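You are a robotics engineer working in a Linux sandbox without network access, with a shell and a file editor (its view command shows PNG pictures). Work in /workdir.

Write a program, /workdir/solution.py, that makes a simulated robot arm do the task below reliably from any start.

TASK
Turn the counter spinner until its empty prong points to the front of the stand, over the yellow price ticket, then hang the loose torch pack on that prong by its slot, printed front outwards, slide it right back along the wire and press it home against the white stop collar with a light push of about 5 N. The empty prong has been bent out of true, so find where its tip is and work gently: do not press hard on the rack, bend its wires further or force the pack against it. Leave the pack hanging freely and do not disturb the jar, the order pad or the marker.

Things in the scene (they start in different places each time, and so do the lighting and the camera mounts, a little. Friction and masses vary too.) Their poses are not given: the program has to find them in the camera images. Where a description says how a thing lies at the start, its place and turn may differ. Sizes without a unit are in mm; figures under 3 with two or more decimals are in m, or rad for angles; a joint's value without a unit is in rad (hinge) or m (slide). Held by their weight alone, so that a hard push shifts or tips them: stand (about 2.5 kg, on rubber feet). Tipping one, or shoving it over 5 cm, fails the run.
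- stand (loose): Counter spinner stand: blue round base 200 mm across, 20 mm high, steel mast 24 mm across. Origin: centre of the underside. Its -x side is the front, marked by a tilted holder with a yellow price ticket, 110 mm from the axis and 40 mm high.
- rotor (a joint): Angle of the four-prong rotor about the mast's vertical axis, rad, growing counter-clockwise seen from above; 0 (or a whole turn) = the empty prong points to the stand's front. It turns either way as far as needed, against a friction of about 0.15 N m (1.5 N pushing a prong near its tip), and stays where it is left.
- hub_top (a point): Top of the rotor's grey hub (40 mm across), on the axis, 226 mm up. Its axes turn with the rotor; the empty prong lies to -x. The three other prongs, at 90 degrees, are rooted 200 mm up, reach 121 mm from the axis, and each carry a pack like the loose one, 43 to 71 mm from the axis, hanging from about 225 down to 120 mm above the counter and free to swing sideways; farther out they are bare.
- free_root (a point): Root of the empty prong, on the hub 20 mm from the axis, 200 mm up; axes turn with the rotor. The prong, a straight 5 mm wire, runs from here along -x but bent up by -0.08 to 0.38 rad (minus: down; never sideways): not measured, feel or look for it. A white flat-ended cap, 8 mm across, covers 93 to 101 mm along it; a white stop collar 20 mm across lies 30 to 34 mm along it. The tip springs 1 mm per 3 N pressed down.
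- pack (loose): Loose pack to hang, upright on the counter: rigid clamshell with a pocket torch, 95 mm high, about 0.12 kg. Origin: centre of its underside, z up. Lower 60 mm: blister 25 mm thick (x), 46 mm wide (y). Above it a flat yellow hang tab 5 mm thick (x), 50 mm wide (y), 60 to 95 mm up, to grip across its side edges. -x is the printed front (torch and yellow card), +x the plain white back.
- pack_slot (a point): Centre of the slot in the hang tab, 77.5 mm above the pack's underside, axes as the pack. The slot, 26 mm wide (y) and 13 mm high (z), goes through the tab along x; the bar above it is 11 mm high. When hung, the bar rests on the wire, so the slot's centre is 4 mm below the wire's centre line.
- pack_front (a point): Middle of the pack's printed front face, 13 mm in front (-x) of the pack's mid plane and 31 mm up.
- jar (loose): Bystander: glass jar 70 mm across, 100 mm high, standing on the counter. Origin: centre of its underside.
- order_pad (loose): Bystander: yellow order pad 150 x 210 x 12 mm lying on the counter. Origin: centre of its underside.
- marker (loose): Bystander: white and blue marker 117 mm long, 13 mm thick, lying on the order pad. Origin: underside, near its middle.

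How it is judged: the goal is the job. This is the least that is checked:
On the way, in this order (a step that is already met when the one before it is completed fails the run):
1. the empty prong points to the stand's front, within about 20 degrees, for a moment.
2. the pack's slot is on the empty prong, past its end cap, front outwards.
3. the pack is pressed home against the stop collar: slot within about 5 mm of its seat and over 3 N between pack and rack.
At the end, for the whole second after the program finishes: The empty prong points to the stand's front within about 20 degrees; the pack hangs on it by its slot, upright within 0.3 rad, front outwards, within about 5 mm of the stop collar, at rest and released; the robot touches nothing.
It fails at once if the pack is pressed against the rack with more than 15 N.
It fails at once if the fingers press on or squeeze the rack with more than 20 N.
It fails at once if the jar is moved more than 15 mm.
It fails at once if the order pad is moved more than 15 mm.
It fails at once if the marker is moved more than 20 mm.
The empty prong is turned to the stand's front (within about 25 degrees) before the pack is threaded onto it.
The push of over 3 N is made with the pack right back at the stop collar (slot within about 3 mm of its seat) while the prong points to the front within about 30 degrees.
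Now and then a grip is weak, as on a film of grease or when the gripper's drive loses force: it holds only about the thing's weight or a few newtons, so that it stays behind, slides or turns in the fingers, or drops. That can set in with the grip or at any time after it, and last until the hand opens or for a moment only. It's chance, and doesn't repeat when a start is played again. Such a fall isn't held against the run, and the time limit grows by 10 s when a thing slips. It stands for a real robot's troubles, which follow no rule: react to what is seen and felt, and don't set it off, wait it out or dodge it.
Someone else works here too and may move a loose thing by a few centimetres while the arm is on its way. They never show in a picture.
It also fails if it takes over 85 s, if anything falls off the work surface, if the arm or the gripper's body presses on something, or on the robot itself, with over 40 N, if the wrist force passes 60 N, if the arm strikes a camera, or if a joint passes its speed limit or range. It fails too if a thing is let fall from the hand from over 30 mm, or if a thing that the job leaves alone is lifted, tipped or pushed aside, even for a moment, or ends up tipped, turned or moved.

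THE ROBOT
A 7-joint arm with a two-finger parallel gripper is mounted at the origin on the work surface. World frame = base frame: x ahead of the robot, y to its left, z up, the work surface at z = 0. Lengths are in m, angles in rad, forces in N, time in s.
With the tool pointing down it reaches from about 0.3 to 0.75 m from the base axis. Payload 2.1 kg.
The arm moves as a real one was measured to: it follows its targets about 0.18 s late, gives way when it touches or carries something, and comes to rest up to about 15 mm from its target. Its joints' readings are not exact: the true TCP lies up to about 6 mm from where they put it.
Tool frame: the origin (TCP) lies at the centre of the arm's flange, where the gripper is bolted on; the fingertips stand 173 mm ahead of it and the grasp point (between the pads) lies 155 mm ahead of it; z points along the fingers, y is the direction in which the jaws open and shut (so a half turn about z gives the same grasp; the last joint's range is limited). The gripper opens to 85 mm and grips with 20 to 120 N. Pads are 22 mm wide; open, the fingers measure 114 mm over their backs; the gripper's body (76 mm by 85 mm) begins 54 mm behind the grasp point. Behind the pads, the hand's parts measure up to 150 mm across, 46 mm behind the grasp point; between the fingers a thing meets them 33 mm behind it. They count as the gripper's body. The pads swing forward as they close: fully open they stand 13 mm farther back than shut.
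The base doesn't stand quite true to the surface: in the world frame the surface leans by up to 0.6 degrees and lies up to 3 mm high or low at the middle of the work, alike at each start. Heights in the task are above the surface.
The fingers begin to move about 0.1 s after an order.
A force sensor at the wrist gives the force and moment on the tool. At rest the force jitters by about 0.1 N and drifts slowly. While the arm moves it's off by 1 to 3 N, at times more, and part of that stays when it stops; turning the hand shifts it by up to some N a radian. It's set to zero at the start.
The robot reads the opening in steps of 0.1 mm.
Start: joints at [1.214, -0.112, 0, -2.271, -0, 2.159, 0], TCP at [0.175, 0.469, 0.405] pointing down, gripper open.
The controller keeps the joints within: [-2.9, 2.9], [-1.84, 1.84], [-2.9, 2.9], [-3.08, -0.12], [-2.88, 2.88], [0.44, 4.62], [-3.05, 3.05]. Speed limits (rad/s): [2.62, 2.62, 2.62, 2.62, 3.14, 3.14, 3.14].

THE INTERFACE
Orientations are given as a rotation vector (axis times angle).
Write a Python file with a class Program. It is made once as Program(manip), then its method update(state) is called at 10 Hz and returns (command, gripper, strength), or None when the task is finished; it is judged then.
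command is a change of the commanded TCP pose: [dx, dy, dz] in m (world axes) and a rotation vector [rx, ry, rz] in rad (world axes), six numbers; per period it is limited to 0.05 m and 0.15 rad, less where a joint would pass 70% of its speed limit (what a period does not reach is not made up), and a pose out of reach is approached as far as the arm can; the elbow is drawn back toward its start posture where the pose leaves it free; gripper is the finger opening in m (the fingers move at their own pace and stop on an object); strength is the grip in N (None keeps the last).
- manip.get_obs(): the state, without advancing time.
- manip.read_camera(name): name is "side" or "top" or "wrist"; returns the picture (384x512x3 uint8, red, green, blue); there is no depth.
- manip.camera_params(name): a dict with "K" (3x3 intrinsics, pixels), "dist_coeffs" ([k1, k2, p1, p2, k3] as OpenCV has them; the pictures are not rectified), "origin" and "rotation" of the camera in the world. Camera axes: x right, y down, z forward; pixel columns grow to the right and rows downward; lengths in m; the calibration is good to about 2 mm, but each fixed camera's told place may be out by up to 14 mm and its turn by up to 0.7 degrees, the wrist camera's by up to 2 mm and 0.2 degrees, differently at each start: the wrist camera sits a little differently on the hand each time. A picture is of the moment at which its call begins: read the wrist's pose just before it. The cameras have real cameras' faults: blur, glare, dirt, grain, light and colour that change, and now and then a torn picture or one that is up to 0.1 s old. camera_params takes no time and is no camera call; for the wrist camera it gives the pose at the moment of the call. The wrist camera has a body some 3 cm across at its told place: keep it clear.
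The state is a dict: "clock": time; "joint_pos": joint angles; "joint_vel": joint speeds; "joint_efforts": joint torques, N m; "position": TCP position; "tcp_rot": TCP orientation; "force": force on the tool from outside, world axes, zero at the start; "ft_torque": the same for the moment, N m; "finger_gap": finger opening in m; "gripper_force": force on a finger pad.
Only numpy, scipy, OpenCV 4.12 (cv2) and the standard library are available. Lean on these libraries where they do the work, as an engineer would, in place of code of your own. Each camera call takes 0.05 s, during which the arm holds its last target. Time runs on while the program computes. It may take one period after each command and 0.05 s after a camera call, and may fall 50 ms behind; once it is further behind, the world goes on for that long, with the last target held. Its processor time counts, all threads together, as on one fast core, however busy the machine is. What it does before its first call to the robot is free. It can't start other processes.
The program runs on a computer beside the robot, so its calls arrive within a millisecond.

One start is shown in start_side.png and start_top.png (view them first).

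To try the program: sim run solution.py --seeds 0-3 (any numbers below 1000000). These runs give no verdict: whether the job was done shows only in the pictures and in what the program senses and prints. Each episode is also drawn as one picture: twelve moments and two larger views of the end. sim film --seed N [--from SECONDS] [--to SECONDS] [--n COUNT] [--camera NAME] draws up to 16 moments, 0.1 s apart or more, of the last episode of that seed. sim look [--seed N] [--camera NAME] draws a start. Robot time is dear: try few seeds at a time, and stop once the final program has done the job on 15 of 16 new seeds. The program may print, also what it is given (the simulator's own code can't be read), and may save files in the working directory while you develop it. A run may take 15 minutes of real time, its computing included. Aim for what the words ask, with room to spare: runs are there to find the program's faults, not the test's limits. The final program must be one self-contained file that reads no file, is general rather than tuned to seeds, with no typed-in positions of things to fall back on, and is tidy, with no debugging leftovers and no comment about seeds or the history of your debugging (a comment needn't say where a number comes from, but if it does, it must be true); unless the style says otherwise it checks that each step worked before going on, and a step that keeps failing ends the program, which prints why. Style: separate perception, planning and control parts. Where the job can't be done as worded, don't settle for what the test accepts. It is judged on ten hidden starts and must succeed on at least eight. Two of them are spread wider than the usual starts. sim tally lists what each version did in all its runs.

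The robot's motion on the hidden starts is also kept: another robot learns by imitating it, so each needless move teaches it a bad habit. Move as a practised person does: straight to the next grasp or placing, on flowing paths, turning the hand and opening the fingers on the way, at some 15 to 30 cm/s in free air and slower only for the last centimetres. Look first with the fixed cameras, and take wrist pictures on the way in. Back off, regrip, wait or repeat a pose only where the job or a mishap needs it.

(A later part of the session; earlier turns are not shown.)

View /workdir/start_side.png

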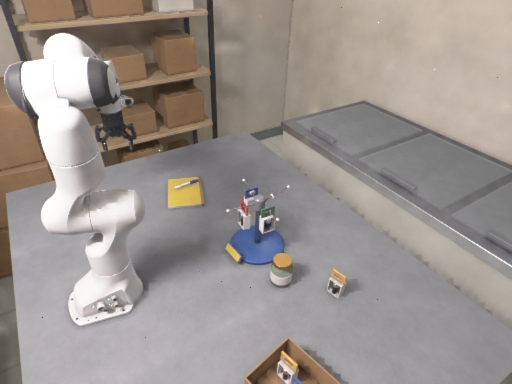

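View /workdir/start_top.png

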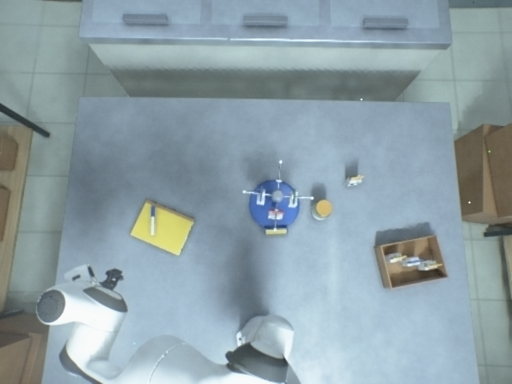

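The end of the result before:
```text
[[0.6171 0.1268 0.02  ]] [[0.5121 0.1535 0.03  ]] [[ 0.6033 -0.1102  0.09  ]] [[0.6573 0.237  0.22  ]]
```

```bash
cd /workdir; sed -i 's/SX,SY/.617,.127/;s/PX,PY/.603,-.11/' explore.py; time sim run explore.py --seeds 0; cat > a.py <<'E'
from util import *
log,pics=pickle.load(open('data/ex.pkl','rb'))
for st,p,r in log:
    print('%.2f'%st['clock'],p*1000,np.round((st['position']-p)*1000,1),np.round(1000*(Rot.from_rotvec(st['tcp_rot'])*Rot.from_rotvec(r).inv()).as_rotvec()),np.round(st['force'],1),st['finger_gap'].__round__(4)) if (st['clock']>23 or int(round(st['clock']*20))%6<2) else 0
print(len(pics))
t=[p[2][:,:,::-1] for p in pics[-12:]]
cv2.imwrite('pics/a.png',np.vstack([np.hstack(t[4*j:4*j+4]) for j in range(3)]))
E
python3 a.py
```

View /workdir/pics/a.png

```text
seed 0: ran (41.15 s)
  peaks (forces smoothed over 0.04 s; joint_speed as a share of its limit): {'wrist_N': 0.89, 'joint_speed': 0.38}
seed 0 drawn, picture: /workdir/pics/film_17_0.png
1 run
0.00 [176.5397 467.6241 405.6551] [-1.8  1.  -0.3] [ 0. -0.  4.] [0. 0. 0.] 0.0853
0.35 [201.6213 453.452  409.7884] [-24.   14.1  -4.4] [ 0.  0. 56.] [-0.7  1.2  0.6] 0.0516
0.60 [231.649  436.4853 414.7367] [-36.5  24.   -9.4] [ 1.  2. 89.] [-1.4  0.2 -0.2] 0.0123
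1.25 [335.7165 377.6834 431.8862] [-50.9  30.9 -16.2] [ 12.   8. 127.] [-0.3 -0.   0. ] 0.0
1.50 [382.616  351.1836 439.6149] [-55.2  29.1 -14.7] [ 18.   5. 137.] [ 0.7  1.2 -0.2] 0.0
1.85 [451.0821 312.4978 450.8976] [-63.9  26.5 -10.7] [ 25.  -2. 152.] [ 0.5  0.  -0.7] 0.0
2.10 [491.9559 289.4026 457.6333] [-60.3  23.3 -10.5] [ 18.  -9. 145.] [-0.5  0.2  0.7] 0.0
2.75 [559.8697 251.0289 468.825 ] [-32.6   7.8  -6. ] [ -6. -19.  82.] [ 1.   0.5 -0.9] 0.0
3.00 [567. 247. 470.] [-17.3   0.3  -4. ] [ -8. -18.  47.] [ 0.1 -1.7  0.2] 0.0
3.30 [567. 247. 470.] [-5.  -4.8 -2.6] [-12. -16.  21.] [ 0.5 -0.4 -0.2] 0.0
3.60 [567. 247. 470.] [-4.4 -3.  -2.4] [ -8. -14.  19.] [-0.2  0.1 -0.4] 0.0
3.90 [568.4  243.64 470.  ] [-5.6  0.5 -2.5] [ -4. -12.  26.] [ 0.2 -0.5 -0.5] 0.0
4.25 [584.6  204.76 470.  ] [-19.1  33.6  -2.6] [ -2. -11. 104.] [0.2 0.1 0.5] 0.0
4.55 [606.2  152.92 470.  ] [-24.5  44.7  -2.2] [ -4. -12. 137.] [ 1.4  1.5 -1.1] 0.0
4.85 [617. 127. 470.] [-15.   17.8  -1.9] [-11. -13.  80.] [ 0.8 -1.8 -0.6] 0.0
5.15 [617. 127. 470.] [-5.4 -4.5 -2.3] [-14. -13.  24.] [-0.3 -1.1 -0.6] 0.0
5.45 [617. 127. 470.] [-5.1 -1.5 -2.3] [-11. -12.  19.] [ 0.2 -0.3  0.2] 0.0
5.75 [618.4  128.4  469.16] [-6.3 -2.9 -1.5] [ -7. -11.  18.] [ 0.5 -0.6 -0.1] 0.0
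6.00 [627.8  137.8  463.52] [-15.4 -11.9   4. ] [ -4. -11.  17.] [ 0.9 -0.4  0.4] 0.0
6.30 [649.4  159.4  450.56] [-28.5 -22.1  11.8] [ -4. -11.  18.] [-0.7 -1.4  0.4] 0.0
6.60 [665.6  175.6  440.84] [-24.6 -16.1   7.1] [ -7. -12.  19.] [ 0.  -0.9 -0.2] 0.0
6.90 [667. 177. 440.] [-9.3 -2.2 -3. ] [ -9. -10.  19.] [ 0.1 -0.2  1. ] 0.0
7.20 [667. 177. 440.] [-5.2 -1.4 -2.6] [-6. -9. 17.] [ 0.3 -0.  -0.1] 0.0
7.50 [667. 177. 440.] [-4.9 -1.6 -1.6] [-2. -9. 16.] [ 0.6 -0.6 -0.1] 0.0
7.85 [667.   148.92 440.  ] [-4.6 25.5 -1.8] [ 1. -8. 14.] [0.7 0.3 0. ] 0.0
8.15 [667.    92.76 440.  ] [ 2.  54.5 -1.8] [  1.  -8. -18.] [-0.8 -0.4 -0.1] 0.0
8.45 [667.    50.64 440.  ] [ 9.3 39.1 -2.6] [ -3.  -3. -29.] [-0.7 -0.6  0.5] 0.0
8.75 [667.  47. 440.] [ 8.4  3.  -1.4] [ -4.   2. -29.] [ 1.1 -0.9  0.1] 0.0
9.05 [667.  47. 440.] [ 7.4  1.1 -1.5] [ -3.   3. -26.] [ 0.  -0.8 -0.1] 0.0
9.35 [667.  47. 440.] [ 7.2  2.5 -1.8] [ -2.   4. -24.] [ 0.7 -0.5  0. ] 0.0
9.60 [663.8901  41.8006 440.    ] [10.3  7.8 -1.8] [ -0.   4. -23.] [ 0.6 -0.5  0.2] 0.0
9.90 [650.4074  19.2593 440.    ] [20.8 23.7 -2.1] [  1.   9. -27.] [-0.1  0.4 -0.1] 0.0432
10.20 [631.8047 -11.8421 440.    ] [28.2 30.4 -1.5] [  4.  11. -29.] [ 0.1  0.4 -0.6] 0.0844
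10.50 [614.2261 -41.2314 440.    ] [28.  28.3 -0.8] [  8.  11. -30.] [ 0.7 -0.6  0.9] 0.085
10.80 [603.8154 -58.6367 440.    ] [20.5 16.8 -0.7] [  9.  12. -30.] [-0.5 -1.6  0.2] 0.085
11.10 [603. -60. 440.] [10.2  2.8 -0.8] [ 11.  11. -29.] [ 0.2 -1.4 -0.3] 0.085
11.40 [603. -60. 440.] [ 8.1  1.7 -1.3] [ 11.  11. -28.] [ 0.  -0.6  0. ] 0.085
11.70 [603. -60. 440.] [ 8.   1.7 -1.6] [ 10.  11. -27.] [ 0.2 -0.4 -0.5] 0.085
12.05 [603.   -65.2  428.56] [8.  6.6 9.4] [ 10.  11. -27.] [ 0.2 -0.2 -0.3] 0.085
12.35 [603.   -77.6  401.28] [ 5.4 13.4 26.9] [ 10.   8. -28.] [0.9 0.4 0.1] 0.085
12.65 [603.   -92.4  368.72] [ 2.4 15.2 33.7] [  8.   7. -29.] [ 0.5 -0.   0.7] 0.085
12.95 [ 603.   -104.8   341.44] [ 2.4 12.9 26.8] [  4.   8. -28.] [ 0.3 -1.1  0.6] 0.085
13.25 [ 603. -110.  330.] [ 2.3  6.  11.5] [  1.   9. -27.] [ 0.4 -0.3 -0.3] 0.085
13.55 [ 603. -110.  330.] [2.6 1.5 1.5] [  1.   9. -27.] [ 0.2 -0.1 -0.1] 0.085
13.85 [ 603. -110.  330.] [2.8 2.2 1.5] [  2.   8. -25.] [ 0.4 -0.2  0.1] 0.085
14.15 [ 603. -110.  330.] [2.8 2.1 1.5] [  4.   8. -15.] [0.2 0.1 0.1] 0.085
14.40 [ 603. -110.  330.] [2.7 1.8 1.4] [ 5.  8. 65.] [ 0.6 -0.4 -0.1] 0.085
14.70 [ 603. -110.  330.] [2.5 0.4 1.4] [  6.   7. 226.] [ 0.5 -0.2 -0.3] 0.085
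15.00 [ 603. -110.  330.] [ 2.3 -0.7  1.5] [  5.   7. 315.] [-0.1 -0.9 -0.5] 0.085
15.30 [ 603. -110.  330.] [ 2.  -2.2  1.7] [ -1.   9. 342.] [-0.  -0.8 -0.5] 0.085
15.60 [ 603. -110.  330.] [ 2.1 -1.7  2.2] [ -7.  10. 311.] [ 1.  -1.5  0.3] 0.085
15.90 [ 603. -110.  330.] [ 2.1 -1.6  2.5] [ -8.  10. 217.] [ 0.6 -0.7 -0.3] 0.085
16.20 [ 603. -110.  330.] [ 2.1 -1.4  2.5] [-9.  9. 76.] [ 0.1 -1.4 -0.6] 0.085
16.50 [ 603. -110.  330.] [ 2.  -1.4  2.5] [-10.   9.  26.] [ 0.1 -0.8 -0.2] 0.085
16.80 [ 603. -110.  330.] [ 2.1 -1.1  2.5] [-10.   9.  20.] [ 0.2 -0.9  0.1] 0.085
17.15 [ 603. -110.  330.] [2.3 0.1 2.3] [-7.  9. 57.] [-0.3 -1.2  0.2] 0.085
17.45 [ 603. -110.  330.] [ 2.2 -0.5  2.2] [ -5.   9. 181.] [-0.4 -1.4 -0.4] 0.085
17.75 [ 603. -110.  330.] [ 2.2 -0.5  2.2] [ -4.   9. 277.] [-0.5 -0.9 -0.1] 0.085
18.05 [ 603. -110.  330.] [ 2.1 -0.9  2.2] [ -4.   9. 321.] [-0.6 -0.9  0.3] 0.085
18.35 [ 603. -110.  330.] [ 1.8 -2.   2.3] [ -7.  10. 308.] [-0.1 -0.9  0.6] 0.085
18.65 [ 603. -110.  330.] [ 1.7 -1.5  2.4] [ -7.  10. 239.] [-0.9 -0.2 -0.8] 0.085
18.95 [ 603. -110.  330.] [ 1.6 -1.3  2.4] [ -8.   9. 115.] [-0.4 -0.3 -0.4] 0.085
19.25 [ 603. -110.  330.] [ 1.6 -1.3  2.4] [-9.  9. 31.] [-1.  -0.3  0.1] 0.085
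19.55 [ 603. -110.  330.] [ 1.7 -0.9  2.4] [-9.  9. 20.] [-0.7 -0.7 -0.4] 0.085
19.85 [ 602.5195 -109.7598  330.1682] [2.4 0.1 1.9] [-5.  9. 11.] [-0.8 -0.6 -0. ] 0.085
20.10 [ 598.8437 -107.9219  331.4547] [ 6.1 -1.9  0.4] [ -2.   9. -43.] [-0.7 -0.9  0.3] 0.085
20.40 [ 587.3825 -102.1913  335.4661] [17.1 -3.6 -5.7] [   4.   12. -174.] [-0.6 -0.7  0.3] 0.085
20.70 [570.1277 -93.5638 341.5053] [ 26.5  -6.6 -10.6] [   6.   16. -264.] [ 0.3 -0.9 -1.1] 0.085
21.00 [548.5907 -82.7953 349.0433] [ 31.6  -8.6 -10.7] [   7.   18. -327.] [-1.3 -1.5  0.1] 0.085
21.30 [524.2828 -70.6414 357.551 ] [ 34.9  -9.6 -11.3] [   8.   20. -368.] [-0.8  0.4 -0.5] 0.085
21.60 [498.7155 -57.8577 366.4996] [ 36.5  -9.8 -11.4] [   9.   21. -387.] [ 0.2 -0.3  0.2] 0.085
21.90 [473.4  -45.2  375.36] [ 36.4 -11.2 -11.2] [   8.   18. -386.] [-0.3 -0.7  0.8] 0.085
22.20 [449.8478 -33.4239 383.6033] [ 35.  -11.6 -10.8] [   6.   11. -363.] [ 0.  -0.6 -0.9] 0.085
22.50 [429.5703 -23.2851 390.7004] [32.  -7.5 -9.9] [   5.    7. -317.] [-0.2 -0.7  0.6] 0.085
22.80 [414.0787 -15.5394 396.1224] [26.9 -5.2 -7.9] [   4.    7. -252.] [ 0.1 -0.2 -0.5] 0.085
23.10 [404.8845 -10.9423 399.3404] [20.3 -2.4 -5.6] [   3.    6. -166.] [-0.3  0.6  0.3] 0.085
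23.20 [403.4805 -10.2402 399.8318] [17.7 -1.3 -4.8] [   3.    6. -132.] [-0.9  0.2  0.3] 0.085
23.30 [403. -10. 400.] [14.9 -0.1 -3.9] [  3.   5. -96.] [ 0.4 -0.1  0.7] 0.085
23.40 [403. -10. 400.] [12.5  0.9 -3.1] [  4.   5. -65.] [ 0.4 -0.3  0.3] 0.085
23.50 [403. -10. 400.] [11.   1.4 -2.7] [  4.   4. -46.] [ 0.3  0.4 -0.1] 0.085
23.60 [403. -10. 400.] [10.2  1.5 -2.5] [  4.   3. -36.] [ 0.8 -0.4  0.1] 0.085
23.70 [403. -10. 400.] [ 9.9  1.5 -2.6] [  4.   4. -32.] [ 0.1 -0.6  0.4] 0.085
23.80 [403. -10. 400.] [ 9.8  1.5 -2.8] [  4.   4. -30.] [ 0.6 -0.5  0.1] 0.085
23.90 [403. -10. 400.] [ 9.8  1.5 -2.8] [  4.   4. -29.] [ 0.5 -0.3 -0. ] 0.085
24.00 [403. -10. 400.] [ 9.8  1.5 -2.8] [  4.   4. -28.] [ 0.2 -0.6 -0.2] 0.085
24.10 [403. -10. 400.] [ 9.8  1.5 -2.8] [  4.   4. -28.] [ 0.4 -0.6 -0.1] 0.085
24.20 [404. -10. 400.] [ 8.8  1.5 -2.8] [  4.   4. -27.] [ 0.6 -0.5 -0. ] 0.085
24.35 [405. -10. 400.] [ 7.8  1.5 -2.8] [  4.   4. -27.] [ 0.7 -0.4 -0.3] 0.085
24.45 [406. -10. 400.] [ 6.8  1.5 -2.8] [  4.   4. -27.] [ 0.7 -0.6 -0.2] 0.085
24.55 [407. -10. 400.] [ 5.8  1.5 -2.8] [  4.   4. -27.] [ 0.8 -0.7 -0.3] 0.085
24.65 [408. -10. 400.] [ 4.8  1.5 -2.8] [  4.   4. -27.] [ 0.3 -0.5  0.1] 0.085
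24.75 [409. -10. 400.] [ 3.8  1.5 -2.8] [  4.   4. -26.] [ 0.3 -0.6 -0.1] 0.085
24.85 [410. -10. 400.] [ 2.8  1.5 -2.8] [  4.   4. -26.] [ 0.4 -0.6 -0.1] 0.085
24.95 [411. -10. 400.] [ 1.8  1.5 -2.8] [  4.   4. -26.] [ 0.7 -0.7 -0.3] 0.085
25.05 [412. -10. 400.] [ 0.8  1.5 -2.8] [  4.   4. -26.] [ 0.7 -0.6 -0.1] 0.085
25.15 [413. -10. 400.] [-0.2  1.5 -2.8] [  4.   4. -26.] [ 0.5 -0.6 -0.2] 0.085
25.25 [413. -10. 400.] [-0.2  1.5 -2.8] [  4.   4. -26.] [ 0.6 -0.7 -0.2] 0.085
25.35 [413. -10. 400.] [-0.2  1.5 -2.8] [  4.   4. -26.] [ 0.2 -0.6 -0.1] 0.085
25.45 [413. -10. 400.] [-0.2  1.5 -2.8] [  4.   4. -25.] [ 0.5 -0.5  0. ] 0.085
25.55 [412. -10. 400.] [ 0.8  1.5 -2.8] [  4.   4. -25.] [ 0.4 -0.8 -0.1] 0.085
25.65 [411. -10. 400.] [ 1.8  1.5 -2.8] [  4.   4. -25.] [ 0.5 -0.6 -0. ] 0.085
25.75 [410. -10. 400.] [ 2.8  1.5 -2.8] [  4.   4. -25.] [ 0.4 -0.7  0. ] 0.085
25.85 [409. -10. 400.] [ 3.8  1.5 -2.8] [  4.   4. -25.] [ 0.4 -0.5 -0.1] 0.085
25.95 [408. -10. 400.] [ 4.8  1.5 -2.8] [  4.   4. -25.] [ 0.5 -0.4 -0. ] 0.085
26.05 [407. -10. 400.] [ 5.8  1.5 -2.8] [  4.   4. -25.] [ 0.5 -0.4  0.1] 0.085
26.15 [406. -10. 400.] [ 6.8  1.5 -2.8] [  4.   4. -25.] [ 0.4 -0.7 -0. ] 0.085
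26.25 [405. -10. 400.] [ 7.8  1.5 -2.8] [  4.   4. -25.] [ 0.7 -0.4 -0. ] 0.085
26.35 [404. -10. 400.] [ 8.8  1.5 -2.8] [  4.   4. -25.] [ 0.6 -0.5  0. ] 0.085
26.45 [403. -10. 400.] [ 9.8  1.5 -2.8] [  4.   4. -24.] [ 0.4 -0.5 -0.1] 0.085
26.55 [403. -10. 400.] [ 9.8  1.5 -2.8] [  4.   4. -24.] [ 0.5 -0.8 -0.3] 0.085
26.65 [403. -10. 400.] [ 9.8  1.5 -2.8] [  4.   4. -24.] [ 0.5 -0.7 -0.1] 0.085
26.75 [403. -10. 400.] [ 9.8  1.5 -2.8] [  4.   4. -24.] [ 0.4 -0.5 -0.1] 0.085
26.85 [402. -10. 400.] [10.8  1.5 -2.8] [  4.   4. -24.] [ 0.1 -0.4  0. ] 0.085
26.95 [401. -10. 400.] [11.8  1.5 -2.8] [  4.   4. -24.] [ 0.3 -0.8 -0.1] 0.085
27.05 [400. -10. 400.] [12.6  1.5 -3. ] [  4.   4. -24.] [ 0.3 -0.7  0.1] 0.085
27.15 [399. -10. 400.] [13.2  1.6 -3.2] [  4.   5. -24.] [ 0.7 -0.7 -0. ] 0.085
27.25 [398. -10. 400.] [13.5  1.6 -3.3] [  4.   5. -24.] [ 0.8 -0.6 -0.4] 0.085
27.35 [397. -10. 400.] [13.5  1.7 -3.3] [  4.   5. -24.] [ 0.7 -0.4 -0.4] 0.085
27.45 [396. -10. 400.] [13.5  1.8 -3.2] [  4.   5. -23.] [ 0.6 -0.4  0.3] 0.085
27.55 [395. -10. 400.] [13.5  1.9 -3.2] [  4.   5. -23.] [ 0.5 -0.1 -0.1] 0.085
27.65 [394. -10. 400.] [13.5  1.9 -3.1] [  4.   5. -23.] [ 0.3 -0.3  0.1] 0.085
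27.75 [393. -10. 400.] [13.4  2.  -3.1] [  4.   5. -23.] [ 0.3 -0.4  0.1] 0.085
27.85 [393. -10. 400.] [12.4  2.  -3.1] [  4.   5. -23.] [-0.1 -0.3  0.1] 0.085
27.95 [393. -10. 400.] [11.5  2.  -3.1] [  4.   5. -23.] [ 0.3 -0.6  0.3] 0.085
28.05 [393. -10. 400.] [10.7  2.  -3. ] [  4.   5. -23.] [ 0.1 -0.3  0.4] 0.085
28.15 [394. -10. 400.] [ 9.3  2.  -2.9] [  4.   4. -23.] [ 0.6 -0.3 -0.4] 0.085
28.25 [395. -10. 400.] [ 8.2  2.  -2.9] [  4.   4. -23.] [ 0.3 -0.4 -0.2] 0.085
28.35 [396. -10. 400.] [ 7.2  2.  -2.9] [  4.   4. -23.] [ 0.2 -0.4 -0. ] 0.085
28.45 [397. -10. 400.] [ 6.2  2.1 -2.9] [  4.   4. -23.] [ 0.2 -0.1  0.1] 0.085
28.55 [398. -10. 400.] [ 5.2  2.1 -2.9] [  4.   4. -23.] [ 0.5 -0.1 -0.2] 0.085
28.65 [399. -10. 400.] [ 4.2  2.1 -2.9] [  4.   4. -23.] [ 0.6 -0.6  0.1] 0.085
28.75 [400. -10. 400.] [ 3.2  2.1 -2.9] [  4.   4. -23.] [ 0.2 -0.3 -0.2] 0.085
28.85 [401. -10. 400.] [ 2.2  2.1 -2.9] [  3.   4. -23.] [ 0.6 -0.2 -0. ] 0.085
28.95 [402. -10. 400.] [ 1.2  2.1 -2.9] [  3.   4. -23.] [ 0.5 -0.2 -0.1] 0.085
29.05 [403. -10. 400.] [ 0.2  2.2 -2.9] [  3.   4. -23.] [ 0.1 -0.   0.1] 0.085
29.15 [403. -10. 400.] [ 0.2  2.2 -2.9] [  3.   4. -23.] [ 0.5 -0.3 -0. ] 0.085
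29.25 [403. -10. 400.] [ 0.2  2.2 -2.9] [  3.   4. -23.] [0.  0.  0.1] 0.085
29.35 [403. -10. 400.] [ 0.2  2.2 -2.9] [  3.   4. -23.] [ 0.5 -0.1  0.4] 0.085
29.45 [403. -10. 401.] [ 0.2  2.2 -3.9] [  3.   4. -23.] [ 0.2 -0.1  0. ] 0.085
29.55 [403. -10. 402.] [ 0.2  2.2 -4.9] [  3.   4. -23.] [ 0.4 -0.2 -0.1] 0.085
29.65 [403. -10. 403.] [ 0.2  2.2 -5.9] [  3.   4. -23.] [ 0.5 -0.2 -0.3] 0.085
29.75 [403. -10. 404.] [ 0.2  2.2 -6.9] [  3.   4. -23.] [ 0.6 -0.  -0. ] 0.085
29.85 [403. -10. 405.] [ 0.2  2.2 -7.9] [  3.   4. -22.] [ 0.7  0.  -0.2] 0.085
29.95 [403. -10. 406.] [ 0.2  2.2 -8.8] [  3.   4. -22.] [ 0.3 -0.2 -0.3] 0.085
30.05 [403. -10. 407.] [ 0.4  2.2 -9.4] [  3.   3. -22.] [ 0.6 -0.  -0.2] 0.085
30.15 [403. -10. 408.] [ 0.8  2.2 -9.8] [  3.   2. -22.] [ 0.2 -0.5  0.3] 0.085
30.25 [403. -10. 409.] [  1.2   2.2 -10.1] [  3.   0. -22.] [ 0.4 -0.1 -0.3] 0.085
30.35 [403. -10. 410.] [  1.6   2.2 -10.4] [  2.  -1. -22.] [ 0.8 -0.2 -0.5] 0.085
30.45 [403. -10. 410.] [ 1.9  2.1 -9.7] [  2.  -1. -22.] [ 0.6 -0.4 -0.1] 0.085
30.55 [403. -10. 410.] [ 2.2  2.1 -9. ] [  2.  -1. -22.] [ 0.6 -0.9 -0. ] 0.085
30.65 [403. -10. 410.] [ 2.4  2.1 -8.4] [  2.  -1. -22.] [ 0.7 -0.2  0.1] 0.085
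30.75 [403. -10. 409.] [ 2.5  2.1 -7.2] [  2.  -1. -22.] [ 0.4 -0.1  0.2] 0.085
30.85 [403. -10. 408.] [ 2.5  2.1 -6.2] [  2.  -1. -22.] [ 0.8 -0.1  0.2] 0.085
30.95 [403. -10. 407.] [ 2.5  2.1 -5.2] [  2.  -1. -22.] [ 0.4 -0.3  0.4] 0.085
31.05 [403. -10. 406.] [ 2.5  2.1 -4.2] [  2.  -1. -22.] [ 0.4 -0.   0.1] 0.085
31.15 [403. -10. 405.] [ 2.5  2.1 -3.2] [  2.  -1. -22.] [ 0.5 -0.4  0.4] 0.085
31.25 [403. -10. 404.] [ 2.5  2.1 -2.2] [  2.  -1. -22.] [ 0.8 -0.3 -0.1] 0.085
31.35 [403. -10. 403.] [ 2.5  2.1 -1.2] [  2.  -1. -22.] [ 0.5 -0.2  0.1] 0.085
31.45 [403. -10. 402.] [ 2.5  2.1 -0.2] [  2.  -1. -22.] [ 0.7 -0.3  0.4] 0.085
31.55 [403. -10. 401.] [2.5 2.1 0.8] [  2.  -1. -22.] [ 0.7 -0.4  0.4] 0.085
31.65 [403. -10. 400.] [2.5 2.1 1.8] [  2.  -1. -22.] [ 0.6 -0.5  0.2] 0.085
31.75 [403. -10. 400.] [2.5 2.1 1.8] [  2.  -1. -22.] [ 0.4 -0.   0.1] 0.085
31.85 [403. -10. 400.] [2.5 2.1 1.8] [  2.  -1. -22.] [0.5 0.1 0.5] 0.085
31.95 [403. -10. 400.] [2.5 2.1 1.8] [  2.  -1. -22.] [ 0.3 -0.   0.3] 0.085
32.05 [403. -10. 399.] [2.5 2.1 2.8] [  2.  -1. -22.] [ 0.5 -0.4  0.1] 0.085
32.15 [403. -10. 398.] [2.5 2.1 3.8] [  2.  -1. -22.] [ 0.8 -0.3  0.5] 0.085
32.25 [403. -10. 397.] [2.5 2.1 4.8] [  2.  -1. -22.] [ 0.8 -0.3  0.1] 0.085
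32.35 [403. -10. 396.] [2.4 2.1 5.6] [  2.  -0. -22.] [ 0.2 -0.2 -0. ] 0.085
32.45 [403. -10. 395.] [2.3 2.1 5.9] [  2.   1. -22.] [ 0.5 -0.2 -0. ] 0.085
32.55 [403. -10. 394.] [2.1 2.1 6.1] [  2.   3. -22.] [ 0.4 -0.5  0. ] 0.085
32.65 [403. -10. 393.] [2.  2.1 6.1] [  2.   5. -22.] [ 0.6 -0.9  0.3] 0.085
32.75 [403. -10. 392.] [1.9 2.1 6.2] [  2.   7. -22.] [ 0.7 -0.4  0.8] 0.085
32.85 [403. -10. 391.] [1.9 2.1 6.3] [  2.   8. -22.] [-0.2 -0.6  0.3] 0.085
32.95 [403. -10. 390.] [1.9 2.1 6.3] [  2.   8. -22.] [ 0.5 -0.3  0.1] 0.085
33.05 [403. -10. 390.] [1.9 2.1 5.3] [  2.   8. -22.] [ 0.4 -0.1  0.5] 0.085
33.15 [403. -10. 390.] [1.9 2.1 4.3] [  2.   8. -22.] [0.9 0.  0.3] 0.085
33.25 [403. -10. 390.] [2.  2.1 3.6] [  2.   9. -22.] [ 0.8 -0.1  0.4] 0.085
33.35 [403. -10. 391.] [2.  2.1 2.3] [  2.   9. -22.] [ 0.9 -0.3  0.2] 0.085
33.45 [403. -10. 392.] [2.  2.1 1.3] [  2.   9. -22.] [0.4 0.  0.3] 0.085
33.55 [403. -10. 393.] [2.  2.1 0.3] [  2.   9. -22.] [ 0.7 -0.2  0.2] 0.085
33.65 [403. -10. 394.] [ 2.   2.1 -0.7] [  2.   9. -22.] [ 0.6 -0.   0.4] 0.085
33.75 [403. -10. 395.] [ 2.   2.1 -1.7] [  2.   9. -22.] [ 0.7 -0.4  0.3] 0.085
33.85 [403. -10. 396.] [ 2.   2.1 -2.7] [  2.   9. -22.] [ 0.4 -0.3  0.2] 0.085
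33.95 [403. -10. 397.] [ 2.   2.1 -3.7] [  2.   9. -22.] [ 0.5 -0.2  0.4] 0.085
34.05 [403. -10. 398.] [ 2.   2.1 -4.7] [  2.   9. -22.] [ 0.4 -0.2  0.4] 0.085
34.15 [403. -10. 399.] [ 2.   2.1 -5.7] [  2.   9. -22.] [ 0.9 -0.2  0.3] 0.085
34.25 [403. -10. 400.] [ 2.   2.1 -6.7] [  2.   9. -22.] [ 0.5 -0.4  0.4] 0.085
34.35 [403. -10. 400.] [ 2.   2.1 -6.7] [  2.   9. -22.] [ 0.8 -0.2  0.3] 0.085
34.45 [403. -10. 400.] [ 2.   2.1 -6.7] [  2.   9. -22.] [ 0.4 -0.3  0.2] 0.085
34.55 [403. -10. 400.] [ 2.   2.1 -6.7] [  2.   9. -22.] [ 0.6 -0.3  0.3] 0.085
34.65 [403.  -9. 400.] [ 2.   1.1 -6.7] [  2.   9. -22.] [ 0.6 -0.4  0.4] 0.085
34.75 [403.  -8. 400.] [ 2.   0.1 -6.7] [  2.   9. -22.] [ 0.7 -0.2  0.3] 0.085
34.85 [403.  -7. 400.] [ 2.  -0.6 -6.7] [  1.   9. -22.] [ 0.7 -0.   0.1] 0.085
34.95 [403.  -6. 400.] [ 2.  -1.  -6.7] [  1.   9. -20.] [ 0.7 -0.5  0.1] 0.085
35.05 [403.  -5. 400.] [ 2.  -1.3 -6.7] [  0.   9. -18.] [ 0.6 -0.3 -0.2] 0.085
35.15 [403.  -4. 400.] [ 2.  -1.6 -6.7] [ -1.   9. -17.] [ 0.8 -0.6 -0.1] 0.085
35.25 [403.  -3. 400.] [ 2.1 -1.9 -6.7] [ -1.   9. -15.] [ 0.2 -0.5  0.5] 0.085
35.35 [403.  -2. 400.] [ 2.1 -2.2 -6.7] [ -2.   9. -14.] [ 0.5 -0.4  0.6] 0.085
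35.45 [403.  -1. 400.] [ 2.1 -2.5 -6.7] [ -3.   9. -12.] [ 0.2 -0.5  0.1] 0.085
35.55 [403.   0. 400.] [ 2.1 -2.8 -6.7] [ -3.   9. -10.] [ 0.4 -0.6  0.2] 0.085
35.65 [403.   0. 400.] [ 2.1 -2.2 -6.7] [-4.  9. -9.] [ 0.4 -0.5 -0. ] 0.085
35.75 [403.   0. 400.] [ 2.1 -1.5 -6.7] [-4.  9. -7.] [ 0.3 -0.4 -0.2] 0.085
35.85 [403.   0. 400.] [ 2.1 -1.2 -6.7] [-5.  9. -7.] [ 0.2 -0.4  0.2] 0.085
35.95 [403.  -1. 400.] [ 2.1 -0.1 -6.7] [-5.  9. -6.] [ 0.2 -0.4  0.3] 0.085
36.05 [403.  -2. 400.] [ 2.1  0.9 -6.7] [-5.  9. -6.] [ 0.2 -0.7  0.1] 0.085
36.15 [403.  -3. 400.] [ 2.1  1.9 -6.7] [-5.  9. -6.] [-0.1 -0.6  0.3] 0.085
36.25 [403.  -4. 400.] [ 2.1  2.9 -6.7] [-5.  9. -6.] [ 0.3 -0.5  0.4] 0.085
36.35 [403.  -5. 400.] [ 2.1  3.9 -6.7] [-5.  9. -6.] [ 0.1 -0.8  0.3] 0.085
36.45 [403.  -6. 400.] [ 2.1  4.9 -6.7] [-5.  9. -6.] [ 0.3 -0.6  0.3] 0.085
36.55 [403.  -7. 400.] [ 2.1  5.8 -6.7] [-5.  9. -7.] [ 0.5 -0.4  0.3] 0.085
36.65 [403.  -8. 400.] [ 2.1  6.3 -6.7] [-5.  9. -8.] [ 0.1 -0.5 -0.1] 0.085
36.75 [403.  -9. 400.] [ 2.1  6.7 -6.7] [-5.  9. -9.] [-0.1 -0.5  0.1] 0.085
36.85 [403. -10. 400.] [ 2.1  6.9 -6.7] [ -5.   9. -11.] [ 0.1 -0.4  0.6] 0.085
36.95 [403. -10. 400.] [ 2.1  6.  -6.7] [ -4.   9. -13.] [0.9 0.2 0.5] 0.085
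37.05 [403. -10. 400.] [ 2.1  5.2 -6.7] [ -4.   9. -15.] [ 0.6 -0.6  0.1] 0.085
37.15 [403. -10. 400.] [ 2.1  4.6 -6.7] [ -4.   9. -17.] [ 0.3 -0.5  0.4] 0.085
37.25 [403. -11. 400.] [ 2.   5.4 -6.7] [ -4.   9. -17.] [ 0.6 -0.4  0.1] 0.085
37.35 [403. -12. 400.] [ 2.   6.4 -6.7] [ -4.   9. -17.] [ 0.2 -0.3  0.2] 0.085
37.45 [403. -13. 400.] [ 2.   7.2 -6.7] [ -4.   9. -18.] [ 0.5 -0.3 -0.1] 0.085
37.55 [403. -14. 400.] [ 2.   7.6 -6.7] [ -3.   9. -19.] [ 0.7 -0.7 -0.1] 0.085
37.65 [403. -15. 400.] [ 2.   7.7 -6.7] [ -3.   9. -20.] [ 0.3 -0.6  0.5] 0.085
37.75 [403. -16. 400.] [ 2.   7.6 -6.7] [ -2.   9. -21.] [ 0.6 -0.8  0.3] 0.085
37.85 [403. -17. 400.] [ 2.   7.6 -6.7] [ -2.   9. -21.] [ 0.2 -0.5  0.5] 0.085
37.95 [403. -18. 400.] [ 2.   7.5 -6.7] [ -1.   9. -21.] [ 0.7 -0.2  0.6] 0.085
38.05 [403. -19. 400.] [ 1.9  7.6 -6.7] [ -1.   9. -22.] [ 0.1 -0.4  0. ] 0.085
38.15 [403. -20. 400.] [ 1.9  7.6 -6.7] [ -1.   9. -22.] [ 0.3 -0.4  0.1] 0.085
38.25 [403. -20. 400.] [ 1.9  6.6 -6.7] [ -0.   9. -22.] [ 0.3 -0.7  0.1] 0.085
38.35 [403. -20. 400.] [ 1.8  5.7 -6.7] [ -0.   9. -22.] [ 0.8 -0.3  0.4] 0.085
38.45 [403. -20. 400.] [ 1.8  5.  -6.7] [  0.   9. -22.] [ 0.6 -0.3  0.1] 0.085
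38.55 [403. -19. 400.] [ 1.8  3.8 -6.7] [  0.   9. -22.] [ 0.7 -0.2  0.2] 0.085
38.65 [403. -18. 400.] [ 1.8  2.7 -6.7] [  0.   9. -22.] [ 0.8 -0.2 -0.1] 0.085
38.75 [403. -17. 400.] [ 1.8  1.7 -6.7] [  0.   9. -22.] [ 0.8 -0.1 -0.1] 0.085
38.85 [403. -16. 400.] [ 1.8  0.7 -6.7] [  0.   9. -22.] [ 0.8 -0.3 -0.2] 0.085
38.95 [403. -15. 400.] [ 1.8 -0.3 -6.7] [  0.   9. -22.] [ 0.8 -0.2  0.1] 0.085
39.05 [403. -14. 400.] [ 1.8 -1.3 -6.7] [  0.   9. -22.] [ 0.8 -0.3  0.3] 0.085
39.15 [403. -13. 400.] [ 1.8 -2.3 -6.7] [  0.   9. -22.] [ 0.5 -0.1 -0.1] 0.085
39.25 [403. -12. 400.] [ 1.8 -3.1 -6.7] [ -0.   9. -21.] [ 0.4 -0.2  0.1] 0.085
39.35 [403. -11. 400.] [ 1.8 -3.5 -6.7] [ -1.   9. -20.] [ 0.4 -0.1  0.1] 0.085
39.45 [403. -10. 400.] [ 1.9 -3.8 -6.7] [ -1.   9. -18.] [ 0.2 -0.4  0.3] 0.085
39.55 [403. -10. 400.] [ 1.9 -3.  -6.7] [ -2.   9. -17.] [ 0.6 -0.2 -0.2] 0.085
39.65 [403. -10. 400.] [ 1.9 -2.3 -6.7] [ -3.   9. -15.] [0.4 0.1 0.1] 0.085
39.75 [403. -10. 400.] [ 1.9 -1.8 -6.7] [ -3.   9. -14.] [ 0.6 -0.1  0.1] 0.085
21

real	0m38.054s
user	0m0.022s
sys	0m0.009s
```

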